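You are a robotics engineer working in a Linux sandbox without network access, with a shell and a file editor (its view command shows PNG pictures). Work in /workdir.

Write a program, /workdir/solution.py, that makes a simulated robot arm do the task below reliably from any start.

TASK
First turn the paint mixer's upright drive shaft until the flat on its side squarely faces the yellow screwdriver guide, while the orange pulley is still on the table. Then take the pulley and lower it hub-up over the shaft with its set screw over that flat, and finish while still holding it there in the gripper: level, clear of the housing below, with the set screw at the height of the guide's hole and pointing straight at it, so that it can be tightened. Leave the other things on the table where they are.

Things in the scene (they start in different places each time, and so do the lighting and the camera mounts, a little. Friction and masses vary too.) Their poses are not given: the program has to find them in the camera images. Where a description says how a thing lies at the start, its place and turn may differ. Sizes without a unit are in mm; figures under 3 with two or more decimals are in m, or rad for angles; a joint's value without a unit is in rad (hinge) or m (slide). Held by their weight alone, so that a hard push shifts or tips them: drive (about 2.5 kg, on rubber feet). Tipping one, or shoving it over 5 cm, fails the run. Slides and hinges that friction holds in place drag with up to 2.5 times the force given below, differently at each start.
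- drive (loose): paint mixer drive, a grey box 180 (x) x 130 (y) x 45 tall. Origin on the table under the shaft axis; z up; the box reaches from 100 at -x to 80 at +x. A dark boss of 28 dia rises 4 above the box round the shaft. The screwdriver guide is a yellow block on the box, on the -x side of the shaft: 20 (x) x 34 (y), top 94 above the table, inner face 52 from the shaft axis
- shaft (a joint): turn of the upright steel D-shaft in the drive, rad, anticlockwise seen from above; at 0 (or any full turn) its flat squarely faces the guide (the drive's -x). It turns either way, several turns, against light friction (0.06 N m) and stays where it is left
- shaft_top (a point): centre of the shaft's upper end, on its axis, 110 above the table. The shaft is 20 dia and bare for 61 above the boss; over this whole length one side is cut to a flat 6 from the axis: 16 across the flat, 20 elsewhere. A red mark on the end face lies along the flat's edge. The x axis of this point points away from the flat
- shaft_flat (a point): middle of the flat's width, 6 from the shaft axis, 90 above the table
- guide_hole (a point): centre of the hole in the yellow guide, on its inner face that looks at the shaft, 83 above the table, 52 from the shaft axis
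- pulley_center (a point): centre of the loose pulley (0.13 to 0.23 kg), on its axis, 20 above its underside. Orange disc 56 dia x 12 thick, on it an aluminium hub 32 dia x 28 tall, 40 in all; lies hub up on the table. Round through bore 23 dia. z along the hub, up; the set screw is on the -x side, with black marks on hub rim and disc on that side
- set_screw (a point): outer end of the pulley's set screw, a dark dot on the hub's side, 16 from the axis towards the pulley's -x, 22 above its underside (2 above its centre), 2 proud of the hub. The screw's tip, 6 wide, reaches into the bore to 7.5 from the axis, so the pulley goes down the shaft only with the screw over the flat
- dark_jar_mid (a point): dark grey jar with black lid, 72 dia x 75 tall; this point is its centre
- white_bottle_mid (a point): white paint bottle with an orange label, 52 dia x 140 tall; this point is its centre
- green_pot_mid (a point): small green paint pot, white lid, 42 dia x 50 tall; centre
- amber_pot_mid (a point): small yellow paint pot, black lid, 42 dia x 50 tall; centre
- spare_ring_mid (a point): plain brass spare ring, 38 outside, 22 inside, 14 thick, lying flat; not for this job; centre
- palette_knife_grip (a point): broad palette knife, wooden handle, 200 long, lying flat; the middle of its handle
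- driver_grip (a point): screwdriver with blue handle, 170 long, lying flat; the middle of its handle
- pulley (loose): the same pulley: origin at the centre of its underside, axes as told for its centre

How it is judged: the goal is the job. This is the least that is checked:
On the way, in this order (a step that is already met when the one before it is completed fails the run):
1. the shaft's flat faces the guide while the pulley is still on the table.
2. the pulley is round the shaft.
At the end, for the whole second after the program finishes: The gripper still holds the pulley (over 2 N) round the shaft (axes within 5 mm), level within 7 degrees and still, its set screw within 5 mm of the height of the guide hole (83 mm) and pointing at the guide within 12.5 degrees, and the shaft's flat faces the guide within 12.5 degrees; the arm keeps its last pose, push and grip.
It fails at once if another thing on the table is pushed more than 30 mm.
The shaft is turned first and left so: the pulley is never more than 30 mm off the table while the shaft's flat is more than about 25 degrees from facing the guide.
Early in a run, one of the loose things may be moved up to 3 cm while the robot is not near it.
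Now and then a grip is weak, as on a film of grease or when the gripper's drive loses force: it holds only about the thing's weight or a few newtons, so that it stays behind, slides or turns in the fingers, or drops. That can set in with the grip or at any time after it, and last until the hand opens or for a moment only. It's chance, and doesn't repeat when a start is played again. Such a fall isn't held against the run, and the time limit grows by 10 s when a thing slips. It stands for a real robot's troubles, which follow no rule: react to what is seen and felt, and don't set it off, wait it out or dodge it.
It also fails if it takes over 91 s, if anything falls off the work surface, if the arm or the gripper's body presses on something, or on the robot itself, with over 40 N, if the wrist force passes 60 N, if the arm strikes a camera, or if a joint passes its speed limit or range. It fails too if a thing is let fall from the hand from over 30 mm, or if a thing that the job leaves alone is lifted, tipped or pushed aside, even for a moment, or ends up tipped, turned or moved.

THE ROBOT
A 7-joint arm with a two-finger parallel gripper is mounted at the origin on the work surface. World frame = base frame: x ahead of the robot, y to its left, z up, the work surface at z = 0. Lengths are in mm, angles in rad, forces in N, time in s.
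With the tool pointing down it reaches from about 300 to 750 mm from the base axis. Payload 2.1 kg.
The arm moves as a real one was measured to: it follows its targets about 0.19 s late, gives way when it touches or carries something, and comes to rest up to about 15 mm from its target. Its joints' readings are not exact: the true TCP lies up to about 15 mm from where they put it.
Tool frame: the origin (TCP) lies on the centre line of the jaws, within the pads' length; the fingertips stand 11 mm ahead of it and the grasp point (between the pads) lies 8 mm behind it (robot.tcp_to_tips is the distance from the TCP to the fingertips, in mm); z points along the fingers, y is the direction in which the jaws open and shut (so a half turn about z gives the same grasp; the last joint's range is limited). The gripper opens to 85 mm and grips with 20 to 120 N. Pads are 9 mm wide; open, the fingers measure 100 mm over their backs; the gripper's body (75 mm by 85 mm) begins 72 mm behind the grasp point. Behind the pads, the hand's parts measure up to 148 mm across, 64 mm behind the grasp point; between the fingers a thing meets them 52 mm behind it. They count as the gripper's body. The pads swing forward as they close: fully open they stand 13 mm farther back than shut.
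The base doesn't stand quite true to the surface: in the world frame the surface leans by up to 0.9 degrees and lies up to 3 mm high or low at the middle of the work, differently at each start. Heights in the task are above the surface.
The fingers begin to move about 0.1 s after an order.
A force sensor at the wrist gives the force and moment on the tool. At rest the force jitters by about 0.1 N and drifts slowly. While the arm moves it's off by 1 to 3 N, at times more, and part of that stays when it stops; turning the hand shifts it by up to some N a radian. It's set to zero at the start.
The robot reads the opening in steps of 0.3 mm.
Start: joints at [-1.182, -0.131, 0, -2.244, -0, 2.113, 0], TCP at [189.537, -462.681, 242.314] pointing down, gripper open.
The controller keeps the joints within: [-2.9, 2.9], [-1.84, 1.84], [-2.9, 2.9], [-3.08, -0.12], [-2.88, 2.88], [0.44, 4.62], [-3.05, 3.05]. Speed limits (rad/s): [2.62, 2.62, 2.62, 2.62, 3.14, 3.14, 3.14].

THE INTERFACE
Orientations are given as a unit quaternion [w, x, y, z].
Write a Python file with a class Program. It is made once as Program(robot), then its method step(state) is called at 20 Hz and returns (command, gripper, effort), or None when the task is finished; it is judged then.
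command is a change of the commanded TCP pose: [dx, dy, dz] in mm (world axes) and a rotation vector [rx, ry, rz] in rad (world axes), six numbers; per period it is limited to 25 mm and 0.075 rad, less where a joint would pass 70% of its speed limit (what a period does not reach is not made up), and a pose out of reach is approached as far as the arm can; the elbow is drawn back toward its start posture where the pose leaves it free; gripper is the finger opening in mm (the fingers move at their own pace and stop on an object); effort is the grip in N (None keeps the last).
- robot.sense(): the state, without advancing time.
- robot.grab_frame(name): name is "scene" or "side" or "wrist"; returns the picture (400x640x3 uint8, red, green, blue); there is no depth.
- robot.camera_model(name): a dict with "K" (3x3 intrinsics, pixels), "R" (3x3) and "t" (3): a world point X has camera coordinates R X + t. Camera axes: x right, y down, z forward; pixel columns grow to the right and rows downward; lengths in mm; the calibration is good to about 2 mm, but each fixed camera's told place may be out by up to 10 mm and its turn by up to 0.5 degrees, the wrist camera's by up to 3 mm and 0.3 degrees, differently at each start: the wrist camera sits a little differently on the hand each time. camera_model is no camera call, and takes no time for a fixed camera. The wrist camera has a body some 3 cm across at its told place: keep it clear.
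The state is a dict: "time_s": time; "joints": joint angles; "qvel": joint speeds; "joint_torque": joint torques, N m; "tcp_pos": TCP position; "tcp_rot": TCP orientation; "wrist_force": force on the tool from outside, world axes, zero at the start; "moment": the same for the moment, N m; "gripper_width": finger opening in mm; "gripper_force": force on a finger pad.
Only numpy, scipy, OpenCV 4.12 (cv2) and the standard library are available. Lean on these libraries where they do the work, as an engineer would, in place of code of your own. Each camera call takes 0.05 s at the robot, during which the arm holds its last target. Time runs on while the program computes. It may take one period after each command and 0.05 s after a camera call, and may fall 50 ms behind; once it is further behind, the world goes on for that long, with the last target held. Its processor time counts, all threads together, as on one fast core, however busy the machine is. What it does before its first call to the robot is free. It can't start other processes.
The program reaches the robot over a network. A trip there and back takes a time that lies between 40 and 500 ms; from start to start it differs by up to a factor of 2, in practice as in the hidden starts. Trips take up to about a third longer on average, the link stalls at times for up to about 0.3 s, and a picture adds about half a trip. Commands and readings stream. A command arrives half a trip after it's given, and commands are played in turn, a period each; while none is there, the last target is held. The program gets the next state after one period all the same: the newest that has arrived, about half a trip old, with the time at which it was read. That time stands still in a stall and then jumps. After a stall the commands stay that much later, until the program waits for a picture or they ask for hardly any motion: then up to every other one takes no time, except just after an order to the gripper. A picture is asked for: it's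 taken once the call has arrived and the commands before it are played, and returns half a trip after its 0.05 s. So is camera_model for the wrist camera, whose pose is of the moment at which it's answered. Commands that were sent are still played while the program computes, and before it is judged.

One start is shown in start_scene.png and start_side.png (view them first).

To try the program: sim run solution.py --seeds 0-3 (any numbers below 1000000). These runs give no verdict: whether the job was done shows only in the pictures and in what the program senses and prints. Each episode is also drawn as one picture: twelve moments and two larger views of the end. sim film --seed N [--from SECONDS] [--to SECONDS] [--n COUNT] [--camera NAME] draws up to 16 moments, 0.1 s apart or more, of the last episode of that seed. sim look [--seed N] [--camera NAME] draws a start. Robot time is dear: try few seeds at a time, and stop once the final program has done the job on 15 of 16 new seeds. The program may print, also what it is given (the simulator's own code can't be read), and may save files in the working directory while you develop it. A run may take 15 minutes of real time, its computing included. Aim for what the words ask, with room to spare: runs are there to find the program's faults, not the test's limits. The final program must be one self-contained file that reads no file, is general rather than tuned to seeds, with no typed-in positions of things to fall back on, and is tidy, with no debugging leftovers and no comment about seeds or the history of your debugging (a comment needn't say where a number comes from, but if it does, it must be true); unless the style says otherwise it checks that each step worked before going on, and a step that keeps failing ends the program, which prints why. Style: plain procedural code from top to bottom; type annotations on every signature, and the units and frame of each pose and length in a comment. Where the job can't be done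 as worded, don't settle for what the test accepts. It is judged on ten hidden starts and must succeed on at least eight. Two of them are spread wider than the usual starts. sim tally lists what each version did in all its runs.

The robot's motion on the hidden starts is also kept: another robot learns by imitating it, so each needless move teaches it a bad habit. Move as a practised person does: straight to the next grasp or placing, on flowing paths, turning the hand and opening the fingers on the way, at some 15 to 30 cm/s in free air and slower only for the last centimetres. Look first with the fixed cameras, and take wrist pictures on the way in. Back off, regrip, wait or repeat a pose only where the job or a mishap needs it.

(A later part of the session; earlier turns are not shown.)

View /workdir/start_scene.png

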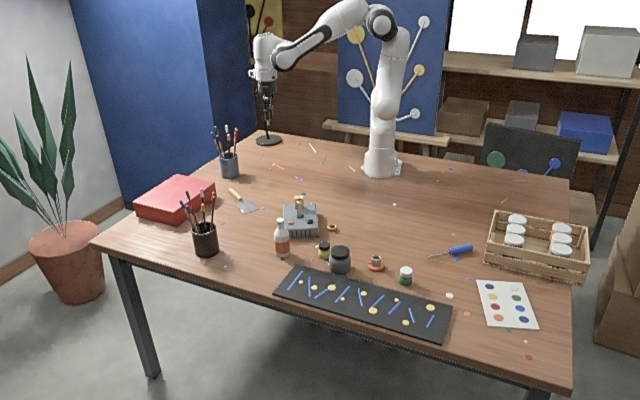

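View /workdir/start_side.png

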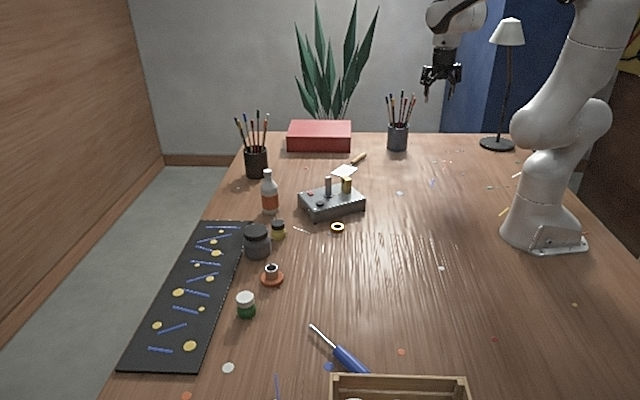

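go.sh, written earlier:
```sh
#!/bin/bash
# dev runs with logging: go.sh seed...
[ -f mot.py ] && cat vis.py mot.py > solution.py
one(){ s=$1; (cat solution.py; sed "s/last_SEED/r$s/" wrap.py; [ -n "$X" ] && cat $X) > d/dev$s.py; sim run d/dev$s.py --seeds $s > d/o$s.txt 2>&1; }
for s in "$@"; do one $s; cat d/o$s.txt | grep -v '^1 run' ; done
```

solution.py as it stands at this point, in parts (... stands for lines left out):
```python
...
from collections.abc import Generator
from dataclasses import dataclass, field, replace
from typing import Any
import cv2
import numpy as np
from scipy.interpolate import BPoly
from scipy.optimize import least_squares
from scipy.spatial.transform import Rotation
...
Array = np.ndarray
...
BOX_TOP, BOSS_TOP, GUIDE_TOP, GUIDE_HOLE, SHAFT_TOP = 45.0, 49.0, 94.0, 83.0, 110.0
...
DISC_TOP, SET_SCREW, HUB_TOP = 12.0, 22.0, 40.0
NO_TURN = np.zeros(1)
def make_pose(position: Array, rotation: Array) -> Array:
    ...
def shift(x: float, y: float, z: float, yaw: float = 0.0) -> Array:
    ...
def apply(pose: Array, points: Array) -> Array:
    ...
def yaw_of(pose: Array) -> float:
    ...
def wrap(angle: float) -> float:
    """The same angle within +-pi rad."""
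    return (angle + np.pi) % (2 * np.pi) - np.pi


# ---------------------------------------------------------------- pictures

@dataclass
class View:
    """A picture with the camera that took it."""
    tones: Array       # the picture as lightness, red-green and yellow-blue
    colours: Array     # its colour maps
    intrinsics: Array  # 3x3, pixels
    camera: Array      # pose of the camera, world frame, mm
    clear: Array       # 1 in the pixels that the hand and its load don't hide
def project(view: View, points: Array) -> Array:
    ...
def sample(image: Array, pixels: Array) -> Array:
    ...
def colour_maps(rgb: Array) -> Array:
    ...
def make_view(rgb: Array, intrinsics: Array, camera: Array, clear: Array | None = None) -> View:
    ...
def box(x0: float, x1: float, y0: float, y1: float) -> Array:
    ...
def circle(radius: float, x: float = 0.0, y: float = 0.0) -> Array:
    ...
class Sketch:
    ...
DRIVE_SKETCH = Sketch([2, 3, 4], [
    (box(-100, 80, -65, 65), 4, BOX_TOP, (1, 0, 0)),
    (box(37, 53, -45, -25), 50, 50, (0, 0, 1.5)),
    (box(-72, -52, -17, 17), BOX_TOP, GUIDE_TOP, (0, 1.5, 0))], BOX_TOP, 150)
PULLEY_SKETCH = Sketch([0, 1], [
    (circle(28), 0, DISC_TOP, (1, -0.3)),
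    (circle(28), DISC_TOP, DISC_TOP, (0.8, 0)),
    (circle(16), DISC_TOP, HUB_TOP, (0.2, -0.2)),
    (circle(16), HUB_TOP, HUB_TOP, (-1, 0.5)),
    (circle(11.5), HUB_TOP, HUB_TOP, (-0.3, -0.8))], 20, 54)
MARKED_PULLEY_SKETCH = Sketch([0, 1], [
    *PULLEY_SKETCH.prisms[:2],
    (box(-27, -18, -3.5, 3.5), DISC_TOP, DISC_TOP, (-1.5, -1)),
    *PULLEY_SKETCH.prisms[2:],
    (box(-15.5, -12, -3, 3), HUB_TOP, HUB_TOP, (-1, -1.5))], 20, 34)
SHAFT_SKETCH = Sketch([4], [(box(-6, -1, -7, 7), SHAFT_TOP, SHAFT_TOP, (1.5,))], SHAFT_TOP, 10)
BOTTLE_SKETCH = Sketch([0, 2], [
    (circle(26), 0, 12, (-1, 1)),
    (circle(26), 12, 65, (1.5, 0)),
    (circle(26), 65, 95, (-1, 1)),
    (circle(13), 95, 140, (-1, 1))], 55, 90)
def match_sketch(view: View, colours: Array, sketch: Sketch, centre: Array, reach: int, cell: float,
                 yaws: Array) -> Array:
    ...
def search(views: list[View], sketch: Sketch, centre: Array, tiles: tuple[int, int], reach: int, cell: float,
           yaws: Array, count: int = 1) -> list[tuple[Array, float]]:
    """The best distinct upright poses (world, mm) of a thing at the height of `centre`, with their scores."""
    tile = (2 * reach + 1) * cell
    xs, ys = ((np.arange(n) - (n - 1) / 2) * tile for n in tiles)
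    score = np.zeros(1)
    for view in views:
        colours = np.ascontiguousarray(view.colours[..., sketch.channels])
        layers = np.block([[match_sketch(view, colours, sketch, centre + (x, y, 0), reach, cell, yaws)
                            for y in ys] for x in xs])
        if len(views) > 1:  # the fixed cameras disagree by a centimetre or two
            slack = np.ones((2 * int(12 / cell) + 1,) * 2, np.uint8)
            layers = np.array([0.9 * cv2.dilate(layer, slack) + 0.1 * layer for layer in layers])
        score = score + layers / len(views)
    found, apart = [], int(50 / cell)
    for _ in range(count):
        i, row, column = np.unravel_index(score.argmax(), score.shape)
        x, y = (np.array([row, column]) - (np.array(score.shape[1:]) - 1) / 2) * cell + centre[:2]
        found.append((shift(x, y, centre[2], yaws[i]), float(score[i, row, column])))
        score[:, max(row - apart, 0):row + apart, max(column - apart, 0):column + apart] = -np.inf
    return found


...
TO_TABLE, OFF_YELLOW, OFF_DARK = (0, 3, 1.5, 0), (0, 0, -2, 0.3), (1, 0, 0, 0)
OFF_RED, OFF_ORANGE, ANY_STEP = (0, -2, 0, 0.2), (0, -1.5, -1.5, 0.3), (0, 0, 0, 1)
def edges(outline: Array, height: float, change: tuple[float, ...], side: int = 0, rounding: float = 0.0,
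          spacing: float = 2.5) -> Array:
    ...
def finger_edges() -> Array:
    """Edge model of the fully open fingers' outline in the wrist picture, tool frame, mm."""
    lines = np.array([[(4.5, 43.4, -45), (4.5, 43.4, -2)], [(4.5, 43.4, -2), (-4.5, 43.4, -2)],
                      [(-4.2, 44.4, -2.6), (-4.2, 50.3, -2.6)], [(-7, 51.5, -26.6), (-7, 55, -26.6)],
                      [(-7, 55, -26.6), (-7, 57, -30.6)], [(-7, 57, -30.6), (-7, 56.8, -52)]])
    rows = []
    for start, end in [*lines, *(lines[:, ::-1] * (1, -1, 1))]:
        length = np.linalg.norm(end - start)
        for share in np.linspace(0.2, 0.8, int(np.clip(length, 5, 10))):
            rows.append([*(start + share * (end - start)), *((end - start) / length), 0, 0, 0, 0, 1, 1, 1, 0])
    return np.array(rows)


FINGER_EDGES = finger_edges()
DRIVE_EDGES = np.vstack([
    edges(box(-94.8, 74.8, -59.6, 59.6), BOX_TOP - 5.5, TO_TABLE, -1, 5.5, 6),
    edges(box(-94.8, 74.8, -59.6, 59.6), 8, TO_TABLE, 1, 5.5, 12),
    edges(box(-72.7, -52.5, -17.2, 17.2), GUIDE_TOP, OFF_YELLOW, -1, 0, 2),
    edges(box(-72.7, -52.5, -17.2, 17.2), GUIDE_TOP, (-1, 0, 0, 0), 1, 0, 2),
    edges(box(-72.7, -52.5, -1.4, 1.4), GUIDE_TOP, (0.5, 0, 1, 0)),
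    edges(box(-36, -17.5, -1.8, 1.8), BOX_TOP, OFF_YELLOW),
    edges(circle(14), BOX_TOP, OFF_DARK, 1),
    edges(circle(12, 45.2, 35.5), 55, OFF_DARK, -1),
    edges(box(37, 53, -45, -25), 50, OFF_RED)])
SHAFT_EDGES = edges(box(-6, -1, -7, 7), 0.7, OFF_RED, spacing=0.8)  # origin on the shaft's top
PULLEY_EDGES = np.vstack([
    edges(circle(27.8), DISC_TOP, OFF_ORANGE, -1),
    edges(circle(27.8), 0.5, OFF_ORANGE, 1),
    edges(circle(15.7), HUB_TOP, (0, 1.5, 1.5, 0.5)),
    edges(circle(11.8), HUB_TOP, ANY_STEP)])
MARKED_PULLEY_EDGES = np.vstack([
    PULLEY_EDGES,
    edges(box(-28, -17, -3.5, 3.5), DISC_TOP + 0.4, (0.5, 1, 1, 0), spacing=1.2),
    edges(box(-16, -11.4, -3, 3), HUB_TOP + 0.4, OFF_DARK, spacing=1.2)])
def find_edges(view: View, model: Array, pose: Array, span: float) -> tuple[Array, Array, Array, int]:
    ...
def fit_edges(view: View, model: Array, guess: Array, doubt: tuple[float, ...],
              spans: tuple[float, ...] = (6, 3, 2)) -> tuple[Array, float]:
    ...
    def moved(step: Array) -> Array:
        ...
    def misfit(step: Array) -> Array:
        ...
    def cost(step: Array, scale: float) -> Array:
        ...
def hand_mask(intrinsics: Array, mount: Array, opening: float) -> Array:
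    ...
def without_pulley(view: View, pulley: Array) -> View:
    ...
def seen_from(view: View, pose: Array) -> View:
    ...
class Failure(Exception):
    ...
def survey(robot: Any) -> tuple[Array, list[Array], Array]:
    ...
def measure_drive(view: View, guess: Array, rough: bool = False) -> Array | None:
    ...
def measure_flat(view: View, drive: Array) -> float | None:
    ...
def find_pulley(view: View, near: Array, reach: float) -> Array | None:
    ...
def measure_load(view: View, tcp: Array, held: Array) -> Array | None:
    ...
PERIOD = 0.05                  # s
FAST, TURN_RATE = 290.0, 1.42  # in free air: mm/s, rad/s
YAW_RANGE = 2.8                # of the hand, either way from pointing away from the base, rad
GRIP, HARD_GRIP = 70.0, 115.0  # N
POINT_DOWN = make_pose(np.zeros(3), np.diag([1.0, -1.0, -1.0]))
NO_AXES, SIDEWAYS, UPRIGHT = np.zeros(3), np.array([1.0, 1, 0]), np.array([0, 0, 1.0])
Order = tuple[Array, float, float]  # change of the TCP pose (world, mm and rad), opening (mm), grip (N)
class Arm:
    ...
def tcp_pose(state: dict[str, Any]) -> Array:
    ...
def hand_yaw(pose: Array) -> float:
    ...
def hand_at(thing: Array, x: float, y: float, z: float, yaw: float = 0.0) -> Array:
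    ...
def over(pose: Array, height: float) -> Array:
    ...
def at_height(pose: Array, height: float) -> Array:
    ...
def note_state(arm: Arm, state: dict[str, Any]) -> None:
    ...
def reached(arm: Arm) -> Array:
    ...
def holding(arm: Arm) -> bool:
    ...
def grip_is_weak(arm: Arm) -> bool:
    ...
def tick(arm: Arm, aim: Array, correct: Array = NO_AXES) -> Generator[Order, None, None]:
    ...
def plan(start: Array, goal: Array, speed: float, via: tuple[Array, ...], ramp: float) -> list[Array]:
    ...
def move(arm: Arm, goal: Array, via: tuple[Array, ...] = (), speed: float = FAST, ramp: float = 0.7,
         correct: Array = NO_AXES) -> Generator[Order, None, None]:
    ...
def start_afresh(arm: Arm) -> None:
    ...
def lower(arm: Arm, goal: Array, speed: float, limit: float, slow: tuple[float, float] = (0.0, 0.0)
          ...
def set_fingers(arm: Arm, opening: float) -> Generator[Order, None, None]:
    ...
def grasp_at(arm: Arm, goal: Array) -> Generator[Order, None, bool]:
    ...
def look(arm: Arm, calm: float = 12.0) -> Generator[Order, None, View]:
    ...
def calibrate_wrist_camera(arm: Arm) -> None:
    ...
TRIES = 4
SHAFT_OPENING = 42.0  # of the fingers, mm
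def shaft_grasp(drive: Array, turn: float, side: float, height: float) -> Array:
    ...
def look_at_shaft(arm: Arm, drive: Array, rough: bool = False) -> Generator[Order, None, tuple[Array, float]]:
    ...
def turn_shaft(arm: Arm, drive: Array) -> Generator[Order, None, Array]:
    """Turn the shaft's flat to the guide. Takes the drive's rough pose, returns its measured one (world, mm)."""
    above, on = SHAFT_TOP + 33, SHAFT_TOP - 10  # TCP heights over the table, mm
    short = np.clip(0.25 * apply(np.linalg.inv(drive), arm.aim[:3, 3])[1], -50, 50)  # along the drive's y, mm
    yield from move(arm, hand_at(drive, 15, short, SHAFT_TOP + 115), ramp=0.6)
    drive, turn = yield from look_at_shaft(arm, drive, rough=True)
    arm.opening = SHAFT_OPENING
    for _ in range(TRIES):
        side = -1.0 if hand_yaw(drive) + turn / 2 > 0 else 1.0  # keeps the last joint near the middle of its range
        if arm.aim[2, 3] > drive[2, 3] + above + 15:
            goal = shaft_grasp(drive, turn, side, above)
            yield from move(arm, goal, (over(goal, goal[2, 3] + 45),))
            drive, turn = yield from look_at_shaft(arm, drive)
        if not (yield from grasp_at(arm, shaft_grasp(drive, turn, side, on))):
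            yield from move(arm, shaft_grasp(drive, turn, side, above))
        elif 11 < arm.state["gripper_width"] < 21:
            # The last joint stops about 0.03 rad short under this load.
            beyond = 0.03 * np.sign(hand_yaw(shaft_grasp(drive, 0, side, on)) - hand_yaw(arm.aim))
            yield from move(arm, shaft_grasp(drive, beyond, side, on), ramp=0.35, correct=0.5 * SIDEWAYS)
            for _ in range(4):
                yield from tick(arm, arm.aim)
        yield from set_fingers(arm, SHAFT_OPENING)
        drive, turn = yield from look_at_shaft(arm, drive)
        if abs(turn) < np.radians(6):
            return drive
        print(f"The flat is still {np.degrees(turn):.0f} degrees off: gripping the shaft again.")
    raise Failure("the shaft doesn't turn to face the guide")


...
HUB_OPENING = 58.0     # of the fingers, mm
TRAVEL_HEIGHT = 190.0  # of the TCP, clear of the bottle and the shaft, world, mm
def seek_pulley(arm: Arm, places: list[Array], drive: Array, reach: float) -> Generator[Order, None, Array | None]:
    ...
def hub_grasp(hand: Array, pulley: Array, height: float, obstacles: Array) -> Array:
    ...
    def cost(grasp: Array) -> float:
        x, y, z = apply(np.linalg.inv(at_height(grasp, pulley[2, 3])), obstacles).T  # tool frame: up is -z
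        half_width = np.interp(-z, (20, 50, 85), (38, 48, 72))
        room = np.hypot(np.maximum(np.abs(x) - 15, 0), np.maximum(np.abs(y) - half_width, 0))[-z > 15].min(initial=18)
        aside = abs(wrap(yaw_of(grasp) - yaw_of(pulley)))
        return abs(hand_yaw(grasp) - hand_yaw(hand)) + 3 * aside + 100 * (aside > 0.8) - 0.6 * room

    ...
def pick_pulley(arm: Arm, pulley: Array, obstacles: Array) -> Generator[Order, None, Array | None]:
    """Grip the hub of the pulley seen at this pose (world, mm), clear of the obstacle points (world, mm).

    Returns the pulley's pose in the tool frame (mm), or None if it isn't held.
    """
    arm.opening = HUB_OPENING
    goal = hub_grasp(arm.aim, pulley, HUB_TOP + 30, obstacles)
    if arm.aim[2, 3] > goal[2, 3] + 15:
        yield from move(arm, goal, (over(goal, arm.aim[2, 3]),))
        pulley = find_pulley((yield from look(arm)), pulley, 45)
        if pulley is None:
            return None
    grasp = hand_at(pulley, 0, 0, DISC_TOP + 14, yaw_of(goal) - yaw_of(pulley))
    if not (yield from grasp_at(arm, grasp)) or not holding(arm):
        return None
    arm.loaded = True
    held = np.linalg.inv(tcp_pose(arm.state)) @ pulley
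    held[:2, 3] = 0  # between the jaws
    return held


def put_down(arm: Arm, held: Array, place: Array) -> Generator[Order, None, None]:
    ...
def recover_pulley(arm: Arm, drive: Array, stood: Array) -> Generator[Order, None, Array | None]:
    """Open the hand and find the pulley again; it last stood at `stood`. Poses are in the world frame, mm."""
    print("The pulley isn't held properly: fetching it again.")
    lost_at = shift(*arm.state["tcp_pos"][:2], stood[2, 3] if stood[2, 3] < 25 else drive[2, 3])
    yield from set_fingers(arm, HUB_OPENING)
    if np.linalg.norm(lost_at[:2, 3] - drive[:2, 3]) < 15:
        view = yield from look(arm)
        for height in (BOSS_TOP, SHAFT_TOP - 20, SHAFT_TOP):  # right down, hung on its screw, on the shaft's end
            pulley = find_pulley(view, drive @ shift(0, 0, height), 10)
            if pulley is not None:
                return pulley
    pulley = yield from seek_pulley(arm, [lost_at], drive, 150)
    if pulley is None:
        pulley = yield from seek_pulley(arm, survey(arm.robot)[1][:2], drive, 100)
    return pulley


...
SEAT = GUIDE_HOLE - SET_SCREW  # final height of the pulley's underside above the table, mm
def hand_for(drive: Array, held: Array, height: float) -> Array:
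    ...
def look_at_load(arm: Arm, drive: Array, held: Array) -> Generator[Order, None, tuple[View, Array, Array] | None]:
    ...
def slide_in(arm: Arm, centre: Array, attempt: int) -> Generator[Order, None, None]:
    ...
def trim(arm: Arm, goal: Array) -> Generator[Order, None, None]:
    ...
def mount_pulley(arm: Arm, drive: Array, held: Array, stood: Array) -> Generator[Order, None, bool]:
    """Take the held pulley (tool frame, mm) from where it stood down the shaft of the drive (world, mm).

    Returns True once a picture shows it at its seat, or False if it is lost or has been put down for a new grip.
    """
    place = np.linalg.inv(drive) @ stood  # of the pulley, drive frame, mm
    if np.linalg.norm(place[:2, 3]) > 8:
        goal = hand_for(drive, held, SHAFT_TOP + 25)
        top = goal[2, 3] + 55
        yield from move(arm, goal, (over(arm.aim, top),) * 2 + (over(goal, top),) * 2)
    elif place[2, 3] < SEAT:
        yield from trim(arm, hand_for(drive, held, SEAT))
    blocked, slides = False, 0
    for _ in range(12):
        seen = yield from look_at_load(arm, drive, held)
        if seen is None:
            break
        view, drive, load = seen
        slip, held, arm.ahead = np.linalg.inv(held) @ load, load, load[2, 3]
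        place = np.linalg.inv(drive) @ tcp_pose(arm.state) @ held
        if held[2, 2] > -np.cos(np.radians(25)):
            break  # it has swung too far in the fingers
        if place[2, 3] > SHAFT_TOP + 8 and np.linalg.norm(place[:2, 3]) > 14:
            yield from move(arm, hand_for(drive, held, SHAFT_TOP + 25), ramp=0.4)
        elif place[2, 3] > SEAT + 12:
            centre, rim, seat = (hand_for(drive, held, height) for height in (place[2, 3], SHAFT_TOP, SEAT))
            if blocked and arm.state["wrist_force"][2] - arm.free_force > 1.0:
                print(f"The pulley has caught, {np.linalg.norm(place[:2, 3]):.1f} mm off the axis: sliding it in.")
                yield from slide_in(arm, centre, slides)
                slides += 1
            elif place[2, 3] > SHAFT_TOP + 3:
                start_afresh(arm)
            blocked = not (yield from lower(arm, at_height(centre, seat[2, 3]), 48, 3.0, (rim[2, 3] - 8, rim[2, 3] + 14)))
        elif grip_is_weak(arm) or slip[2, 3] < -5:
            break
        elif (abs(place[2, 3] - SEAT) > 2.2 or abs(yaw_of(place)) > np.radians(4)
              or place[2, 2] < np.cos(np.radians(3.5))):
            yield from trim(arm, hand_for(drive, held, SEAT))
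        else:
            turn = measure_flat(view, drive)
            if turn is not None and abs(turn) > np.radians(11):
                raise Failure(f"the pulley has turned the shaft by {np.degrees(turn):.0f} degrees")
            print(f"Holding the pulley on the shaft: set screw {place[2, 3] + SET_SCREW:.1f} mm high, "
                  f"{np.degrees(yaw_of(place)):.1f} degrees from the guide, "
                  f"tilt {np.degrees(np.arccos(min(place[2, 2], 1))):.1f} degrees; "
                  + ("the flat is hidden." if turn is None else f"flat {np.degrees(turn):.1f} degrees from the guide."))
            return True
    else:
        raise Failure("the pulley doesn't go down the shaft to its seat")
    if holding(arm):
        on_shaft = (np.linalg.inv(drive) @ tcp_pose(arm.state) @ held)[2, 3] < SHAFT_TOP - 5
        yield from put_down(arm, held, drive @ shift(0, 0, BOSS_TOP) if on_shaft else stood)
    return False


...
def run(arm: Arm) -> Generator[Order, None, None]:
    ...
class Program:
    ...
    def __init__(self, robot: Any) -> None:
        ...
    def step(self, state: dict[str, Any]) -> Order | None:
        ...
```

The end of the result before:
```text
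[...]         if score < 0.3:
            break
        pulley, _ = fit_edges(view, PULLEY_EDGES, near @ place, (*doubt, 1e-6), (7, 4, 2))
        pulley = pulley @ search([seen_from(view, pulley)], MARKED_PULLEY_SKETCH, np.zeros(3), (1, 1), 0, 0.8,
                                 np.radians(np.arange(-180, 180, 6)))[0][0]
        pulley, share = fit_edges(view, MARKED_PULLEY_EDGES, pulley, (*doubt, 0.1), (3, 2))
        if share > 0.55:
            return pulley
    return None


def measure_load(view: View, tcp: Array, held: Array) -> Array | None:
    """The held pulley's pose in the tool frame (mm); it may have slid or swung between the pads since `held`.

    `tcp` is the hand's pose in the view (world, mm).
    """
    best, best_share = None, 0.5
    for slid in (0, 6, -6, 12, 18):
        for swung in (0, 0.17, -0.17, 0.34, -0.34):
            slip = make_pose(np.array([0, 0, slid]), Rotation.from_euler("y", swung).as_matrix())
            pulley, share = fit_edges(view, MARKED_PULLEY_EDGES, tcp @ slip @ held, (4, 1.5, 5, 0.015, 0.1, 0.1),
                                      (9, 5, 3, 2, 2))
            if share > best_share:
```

```bash
cd /workdir; python3 - <<'E'
s=open('solution.py').read()
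def rep(a,b):
    global s
    assert a in s,a
    s=s.replace(a,b)
rep('''        if pulley is None:
            return None
    grasp =''','''        if pulley is None:
            return None
        if abs(wrap(yaw_of(goal) - yaw_of(pulley))) > 0.9:  # its marks were misread from afar
            goal = hub_grasp(arm.aim, pulley, HUB_TOP + 30, obstacles)
            yield from move(arm, goal)
    grasp =''')
rep('''        room = np.hypot(np.maximum(np.abs(x) - 15, 0), np.maximum(np.abs(y) - half_width, 0))[-z > 15].min(initial=18)
''','''        gaps = np.hypot(np.maximum(np.abs(x) - 15, 0), np.maximum(np.abs(y) - half_width, 0))
        room = gaps[-z > 15].min(initial=18)  # mm; more than that is no better
''')
rep('''            blocked = not (yield from lower(arm, at_height(centre, seat[2, 3]), 48, 3.0, (rim[2, 3] - 8, rim[2, 3] + 14)))
''','''            entry = (rim[2, 3] - 8, rim[2, 3] + 14)  # TCP heights at which the bore meets the shaft, world, mm
            blocked = not (yield from lower(arm, at_height(centre, seat[2, 3]), 48, 3.0, entry))
''')
rep('''            for _ in range(4):
                yield from tick(arm, arm.aim)
''','''            for _ in range(4):  # the arm finishes the turn a little late
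                yield from tick(arm, arm.aim)
''')
rep("""    \"\"\"The best distinct upright poses (world, mm) of a thing at the height of `centre`, with their scores.\"\"\"
""","""    \"\"\"The best distinct upright poses (world, mm) of a thing at the height of `centre`, with their scores.

    Searches `tiles` (along x and y) round `centre`, each of which reaches `reach` cells of `cell` mm either way.
    \"\"\"
""")
rep('''FINGER_EDGES = finger_edges()
''','''FINGER_EDGES = finger_edges()
# Outlines as they show in wrist pictures: box, guide with its stripe, pointer line, boss, knob and button.
''')
rep('''PULLEY_EDGES = np.vstack([
    edges(circle(27.8), DISC''','''PULLEY_EDGES = np.vstack([  # disc, hub and bore
    edges(circle(27.8), DISC''')
rep("the hand and its load don't hide","the hand and its load don't hide")
open('solution.py','w').write(s)
E
mkdir -p old; mv vis.py mot.py old/; awk 'length>120{print FILENAME":"FNR}' solution.py; sim run solution.py --seeds 200-203 | sed 's/(forces.*limit)//' | grep -v printed:
```

```bash
cd /workdir; sim run solution.py --seeds 204-207 | sed 's/(forces.*limit)//' | grep -v printed:
```

```text
solution.py:688
seed 200: ran (24.14 s, 0.51 s of it while the program computed)
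  peaks : {'wrist_N': 8.12, 'joint_speed': 0.44}
    Holding the pulley on the shaft: set screw 83.2 mm high, 1.2 degrees from the guide, tilt 0.8 degrees; flat 0.7 degrees from the guide.
seed 201: ran (29.19 s, 0.81 s of it while the program computed)
  peaks : {'wrist_N': 6.96, 'joint_speed': 0.44}
    The grip has weakened: squeezing harder.
    The pulley isn't held properly: fetching it again.
    Holding the pulley on the shaft: set screw 82.9 mm high, 0.2 degrees from the guide, tilt 1.4 degrees; flat -0.4 degrees from the guide.
seed 202: ran (23.77 s, 0.57 s of it while the program computed)
  peaks : {'wrist_N': 10.1, 'joint_speed': 0.6}
    Holding the pulley on the shaft: set screw 81.7 mm high, -0.4 degrees from the guide, tilt 1.4 degrees; flat -0.3 degrees from the guide.
seed 203: ran (23.08 s, 0.51 s of it while the program computed)
  peaks : {'wrist_N': 9.52, 'joint_speed': 0.46}
    Holding the pulley on the shaft: set screw 83.3 mm high, -0.0 degrees from the guide, tilt 0.7 degrees; flat -0.9 degrees from the guide.
seed 200 drawn, picture: /workdir/pics/film_66_200.png
seed 201 drawn, picture: /workdir/pics/film_66_201.png
seed 202 drawn, picture: /workdir/pics/film_66_202.png
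seed 203 drawn, picture: /workdir/pics/film_66_203.png
4 run
```

```text
seed 204: ran (34.14 s, 0.9 s of it while the program computed)
  peaks : {'wrist_N': 7.68, 'joint_speed': 0.45}
    The grip has weakened: squeezing harder.
    The pulley isn't held properly: fetching it again.
    Holding the pulley on the shaft: set screw 81.4 mm high, 0.2 degrees from the guide, tilt 1.2 degrees; flat -1.8 degrees from the guide.
seed 205: ran (23.56 s, 0.56 s of it while the program computed)
  peaks : {'wrist_N': 5.63, 'joint_speed': 0.43}
    Holding the pulley on the shaft: set screw 82.3 mm high, 0.4 degrees from the guide, tilt 0.8 degrees; flat -0.9 degrees from the guide.
seed 206: ran (24.9 s, 0.62 s of it while the program computed)
  peaks : {'wrist_N': 7.24, 'joint_speed': 0.42}
    Holding the pulley on the shaft: set screw 83.7 mm high, -0.4 degrees from the guide, tilt 1.7 degrees; flat -0.5 degrees from the guide.
seed 207: ran (26.87 s, 0.68 s of it while the program computed)
  peaks : {'wrist_N': 6.01, 'joint_speed': 0.45}
    Holding the pulley on the shaft: set screw 83.3 mm high, 0.6 degrees from the guide, tilt 1.4 degrees; flat -2.3 degrees from the guide.
seed 204 drawn, picture: /workdir/pics/film_70_204.png
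seed 205 drawn, picture: /workdir/pics/film_70_205.png
seed 206 drawn, picture: /workdir/pics/film_70_206.png
seed 207 drawn, picture: /workdir/pics/film_70_207.png
4 run
```

```bash
cd /workdir; sed -n 688p solution.py; sed -n 688p solution.py | wc -c; sim film --seed 204 --from 16 --to 34 --n 16 --camera side
```

View /workdir/pics/film_66_201.png

```text
        # The hand turns no more than to be ready for any grasp, and stops short, where the fingers don't hide the place.
122
picture: /workdir/pics/part_1_204.png
```

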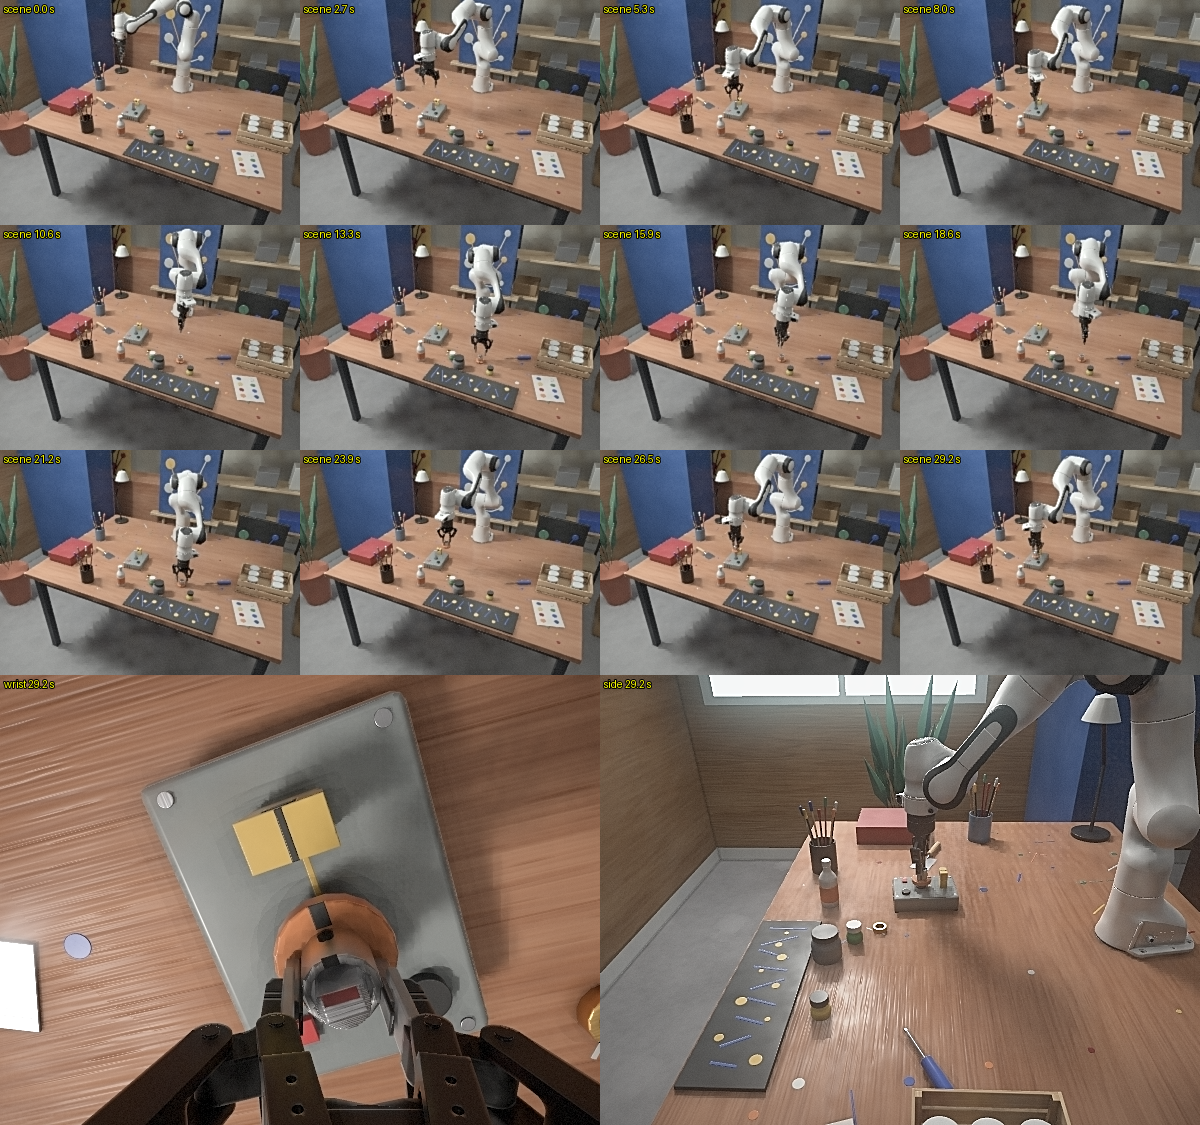

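View /workdir/pics/part_1_204.png

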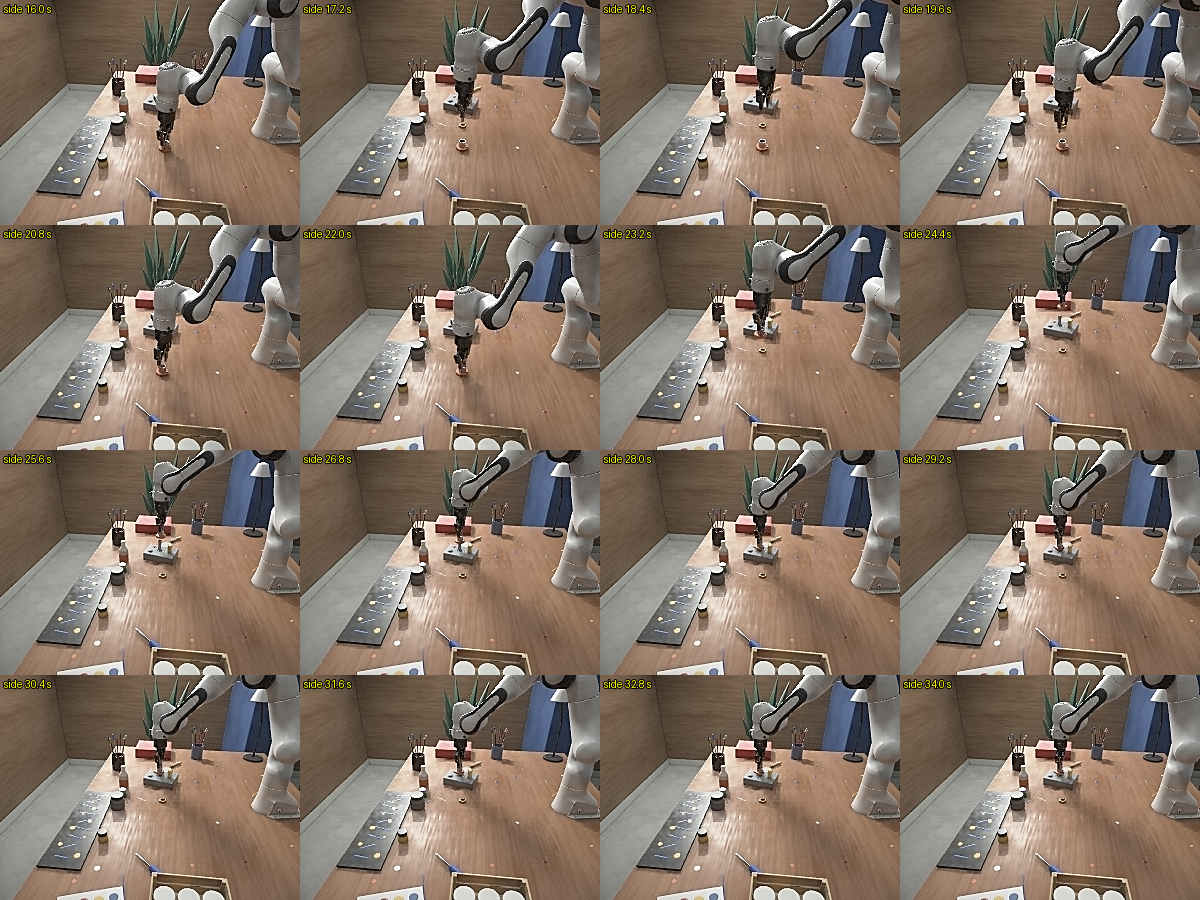

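```bash
cd /workdir; cat > d/x.py <<'E'

_tr=trim
def trim(arm,goal):
    print('TRIM',round(arm.state['time_s'],1),(goal[:3,3]-arm.state['tcp_pos']).round(1),Rotation.from_matrix(goal[:3,:3]@tcp_pose(arm.state)[:3,:3].T).as_rotvec(degrees=True).round(1),arm.offset.round(1))
    return (yield from _tr(arm,goal))
E
X=d/x.py ./go.sh 204 207; python3 an.py 204 | tail -8
```

View /workdir/d/m2.png

```text
seed 204: ran (26.18 s, 0.57 s of it while the program computed)
  peaks : {'wrist_N': 7.59, 'joint_speed': 0.45}
    TRIM 22.3 [-2.7  0.8  3.5] [-0.6 -1.7 -0.2] [ 5.3 -3.1  2.2]
    Holding the pulley on the shaft: set screw 82.0 mm high, -0.1 degrees from the guide, tilt 1.5 degrees; flat -0.3 degrees from the guide.
seed 207: ran (26.9 s, 0.7 s of it while the program computed)
  peaks : {'wrist_N': 6.8, 'joint_speed': 0.45}
    TRIM 23.1 [-2.6  0.2  3.6] [-1.3 -2.2 -0.3] [ 5.7 -6.   2.2]
    Holding the pulley on the shaft: set screw 82.9 mm high, 0.5 degrees from the guide, tilt 1.4 degrees; flat -2.3 degrees from the guide.
7 14.18 MARKED_PULLEY_EDGES [509.73 181.59   4.53   0.32  -0.7  -23.32] 0.77 
8 19.68 MARKED_PULLEY_EDGES [ 547.67 -213.92  137.61   -1.5    -0.67  -14.87] 0.85 
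8 19.68 DRIVE_EDGES [ 553.24 -217.6     5.13   -0.86   -0.87  -15.16] 0.98 [ 552.06 -215.57  115.11]
9 22.3 MARKED_PULLEY_EDGES [ 554.11 -215.38   63.06   -0.74    0.85  -14.85] 0.77 
9 22.3 DRIVE_EDGES [ 553.04 -215.98    5.51   -0.85   -0.99  -15.03] 0.95 [ 551.64 -213.92  115.48]
10 24.82 MARKED_PULLEY_EDGES [ 555.18 -214.34   65.01   -0.08    0.38  -15.06] 0.76 
10 24.82 DRIVE_EDGES [ 553.1  -216.06    5.33   -0.89   -0.88  -14.98] 0.96 [ 551.9  -213.96  115.3 ]
10 24.82 SHAFT_EDGES [  0.08   0.16 109.92  -0.     0.    -0.3 ] 0.87
```

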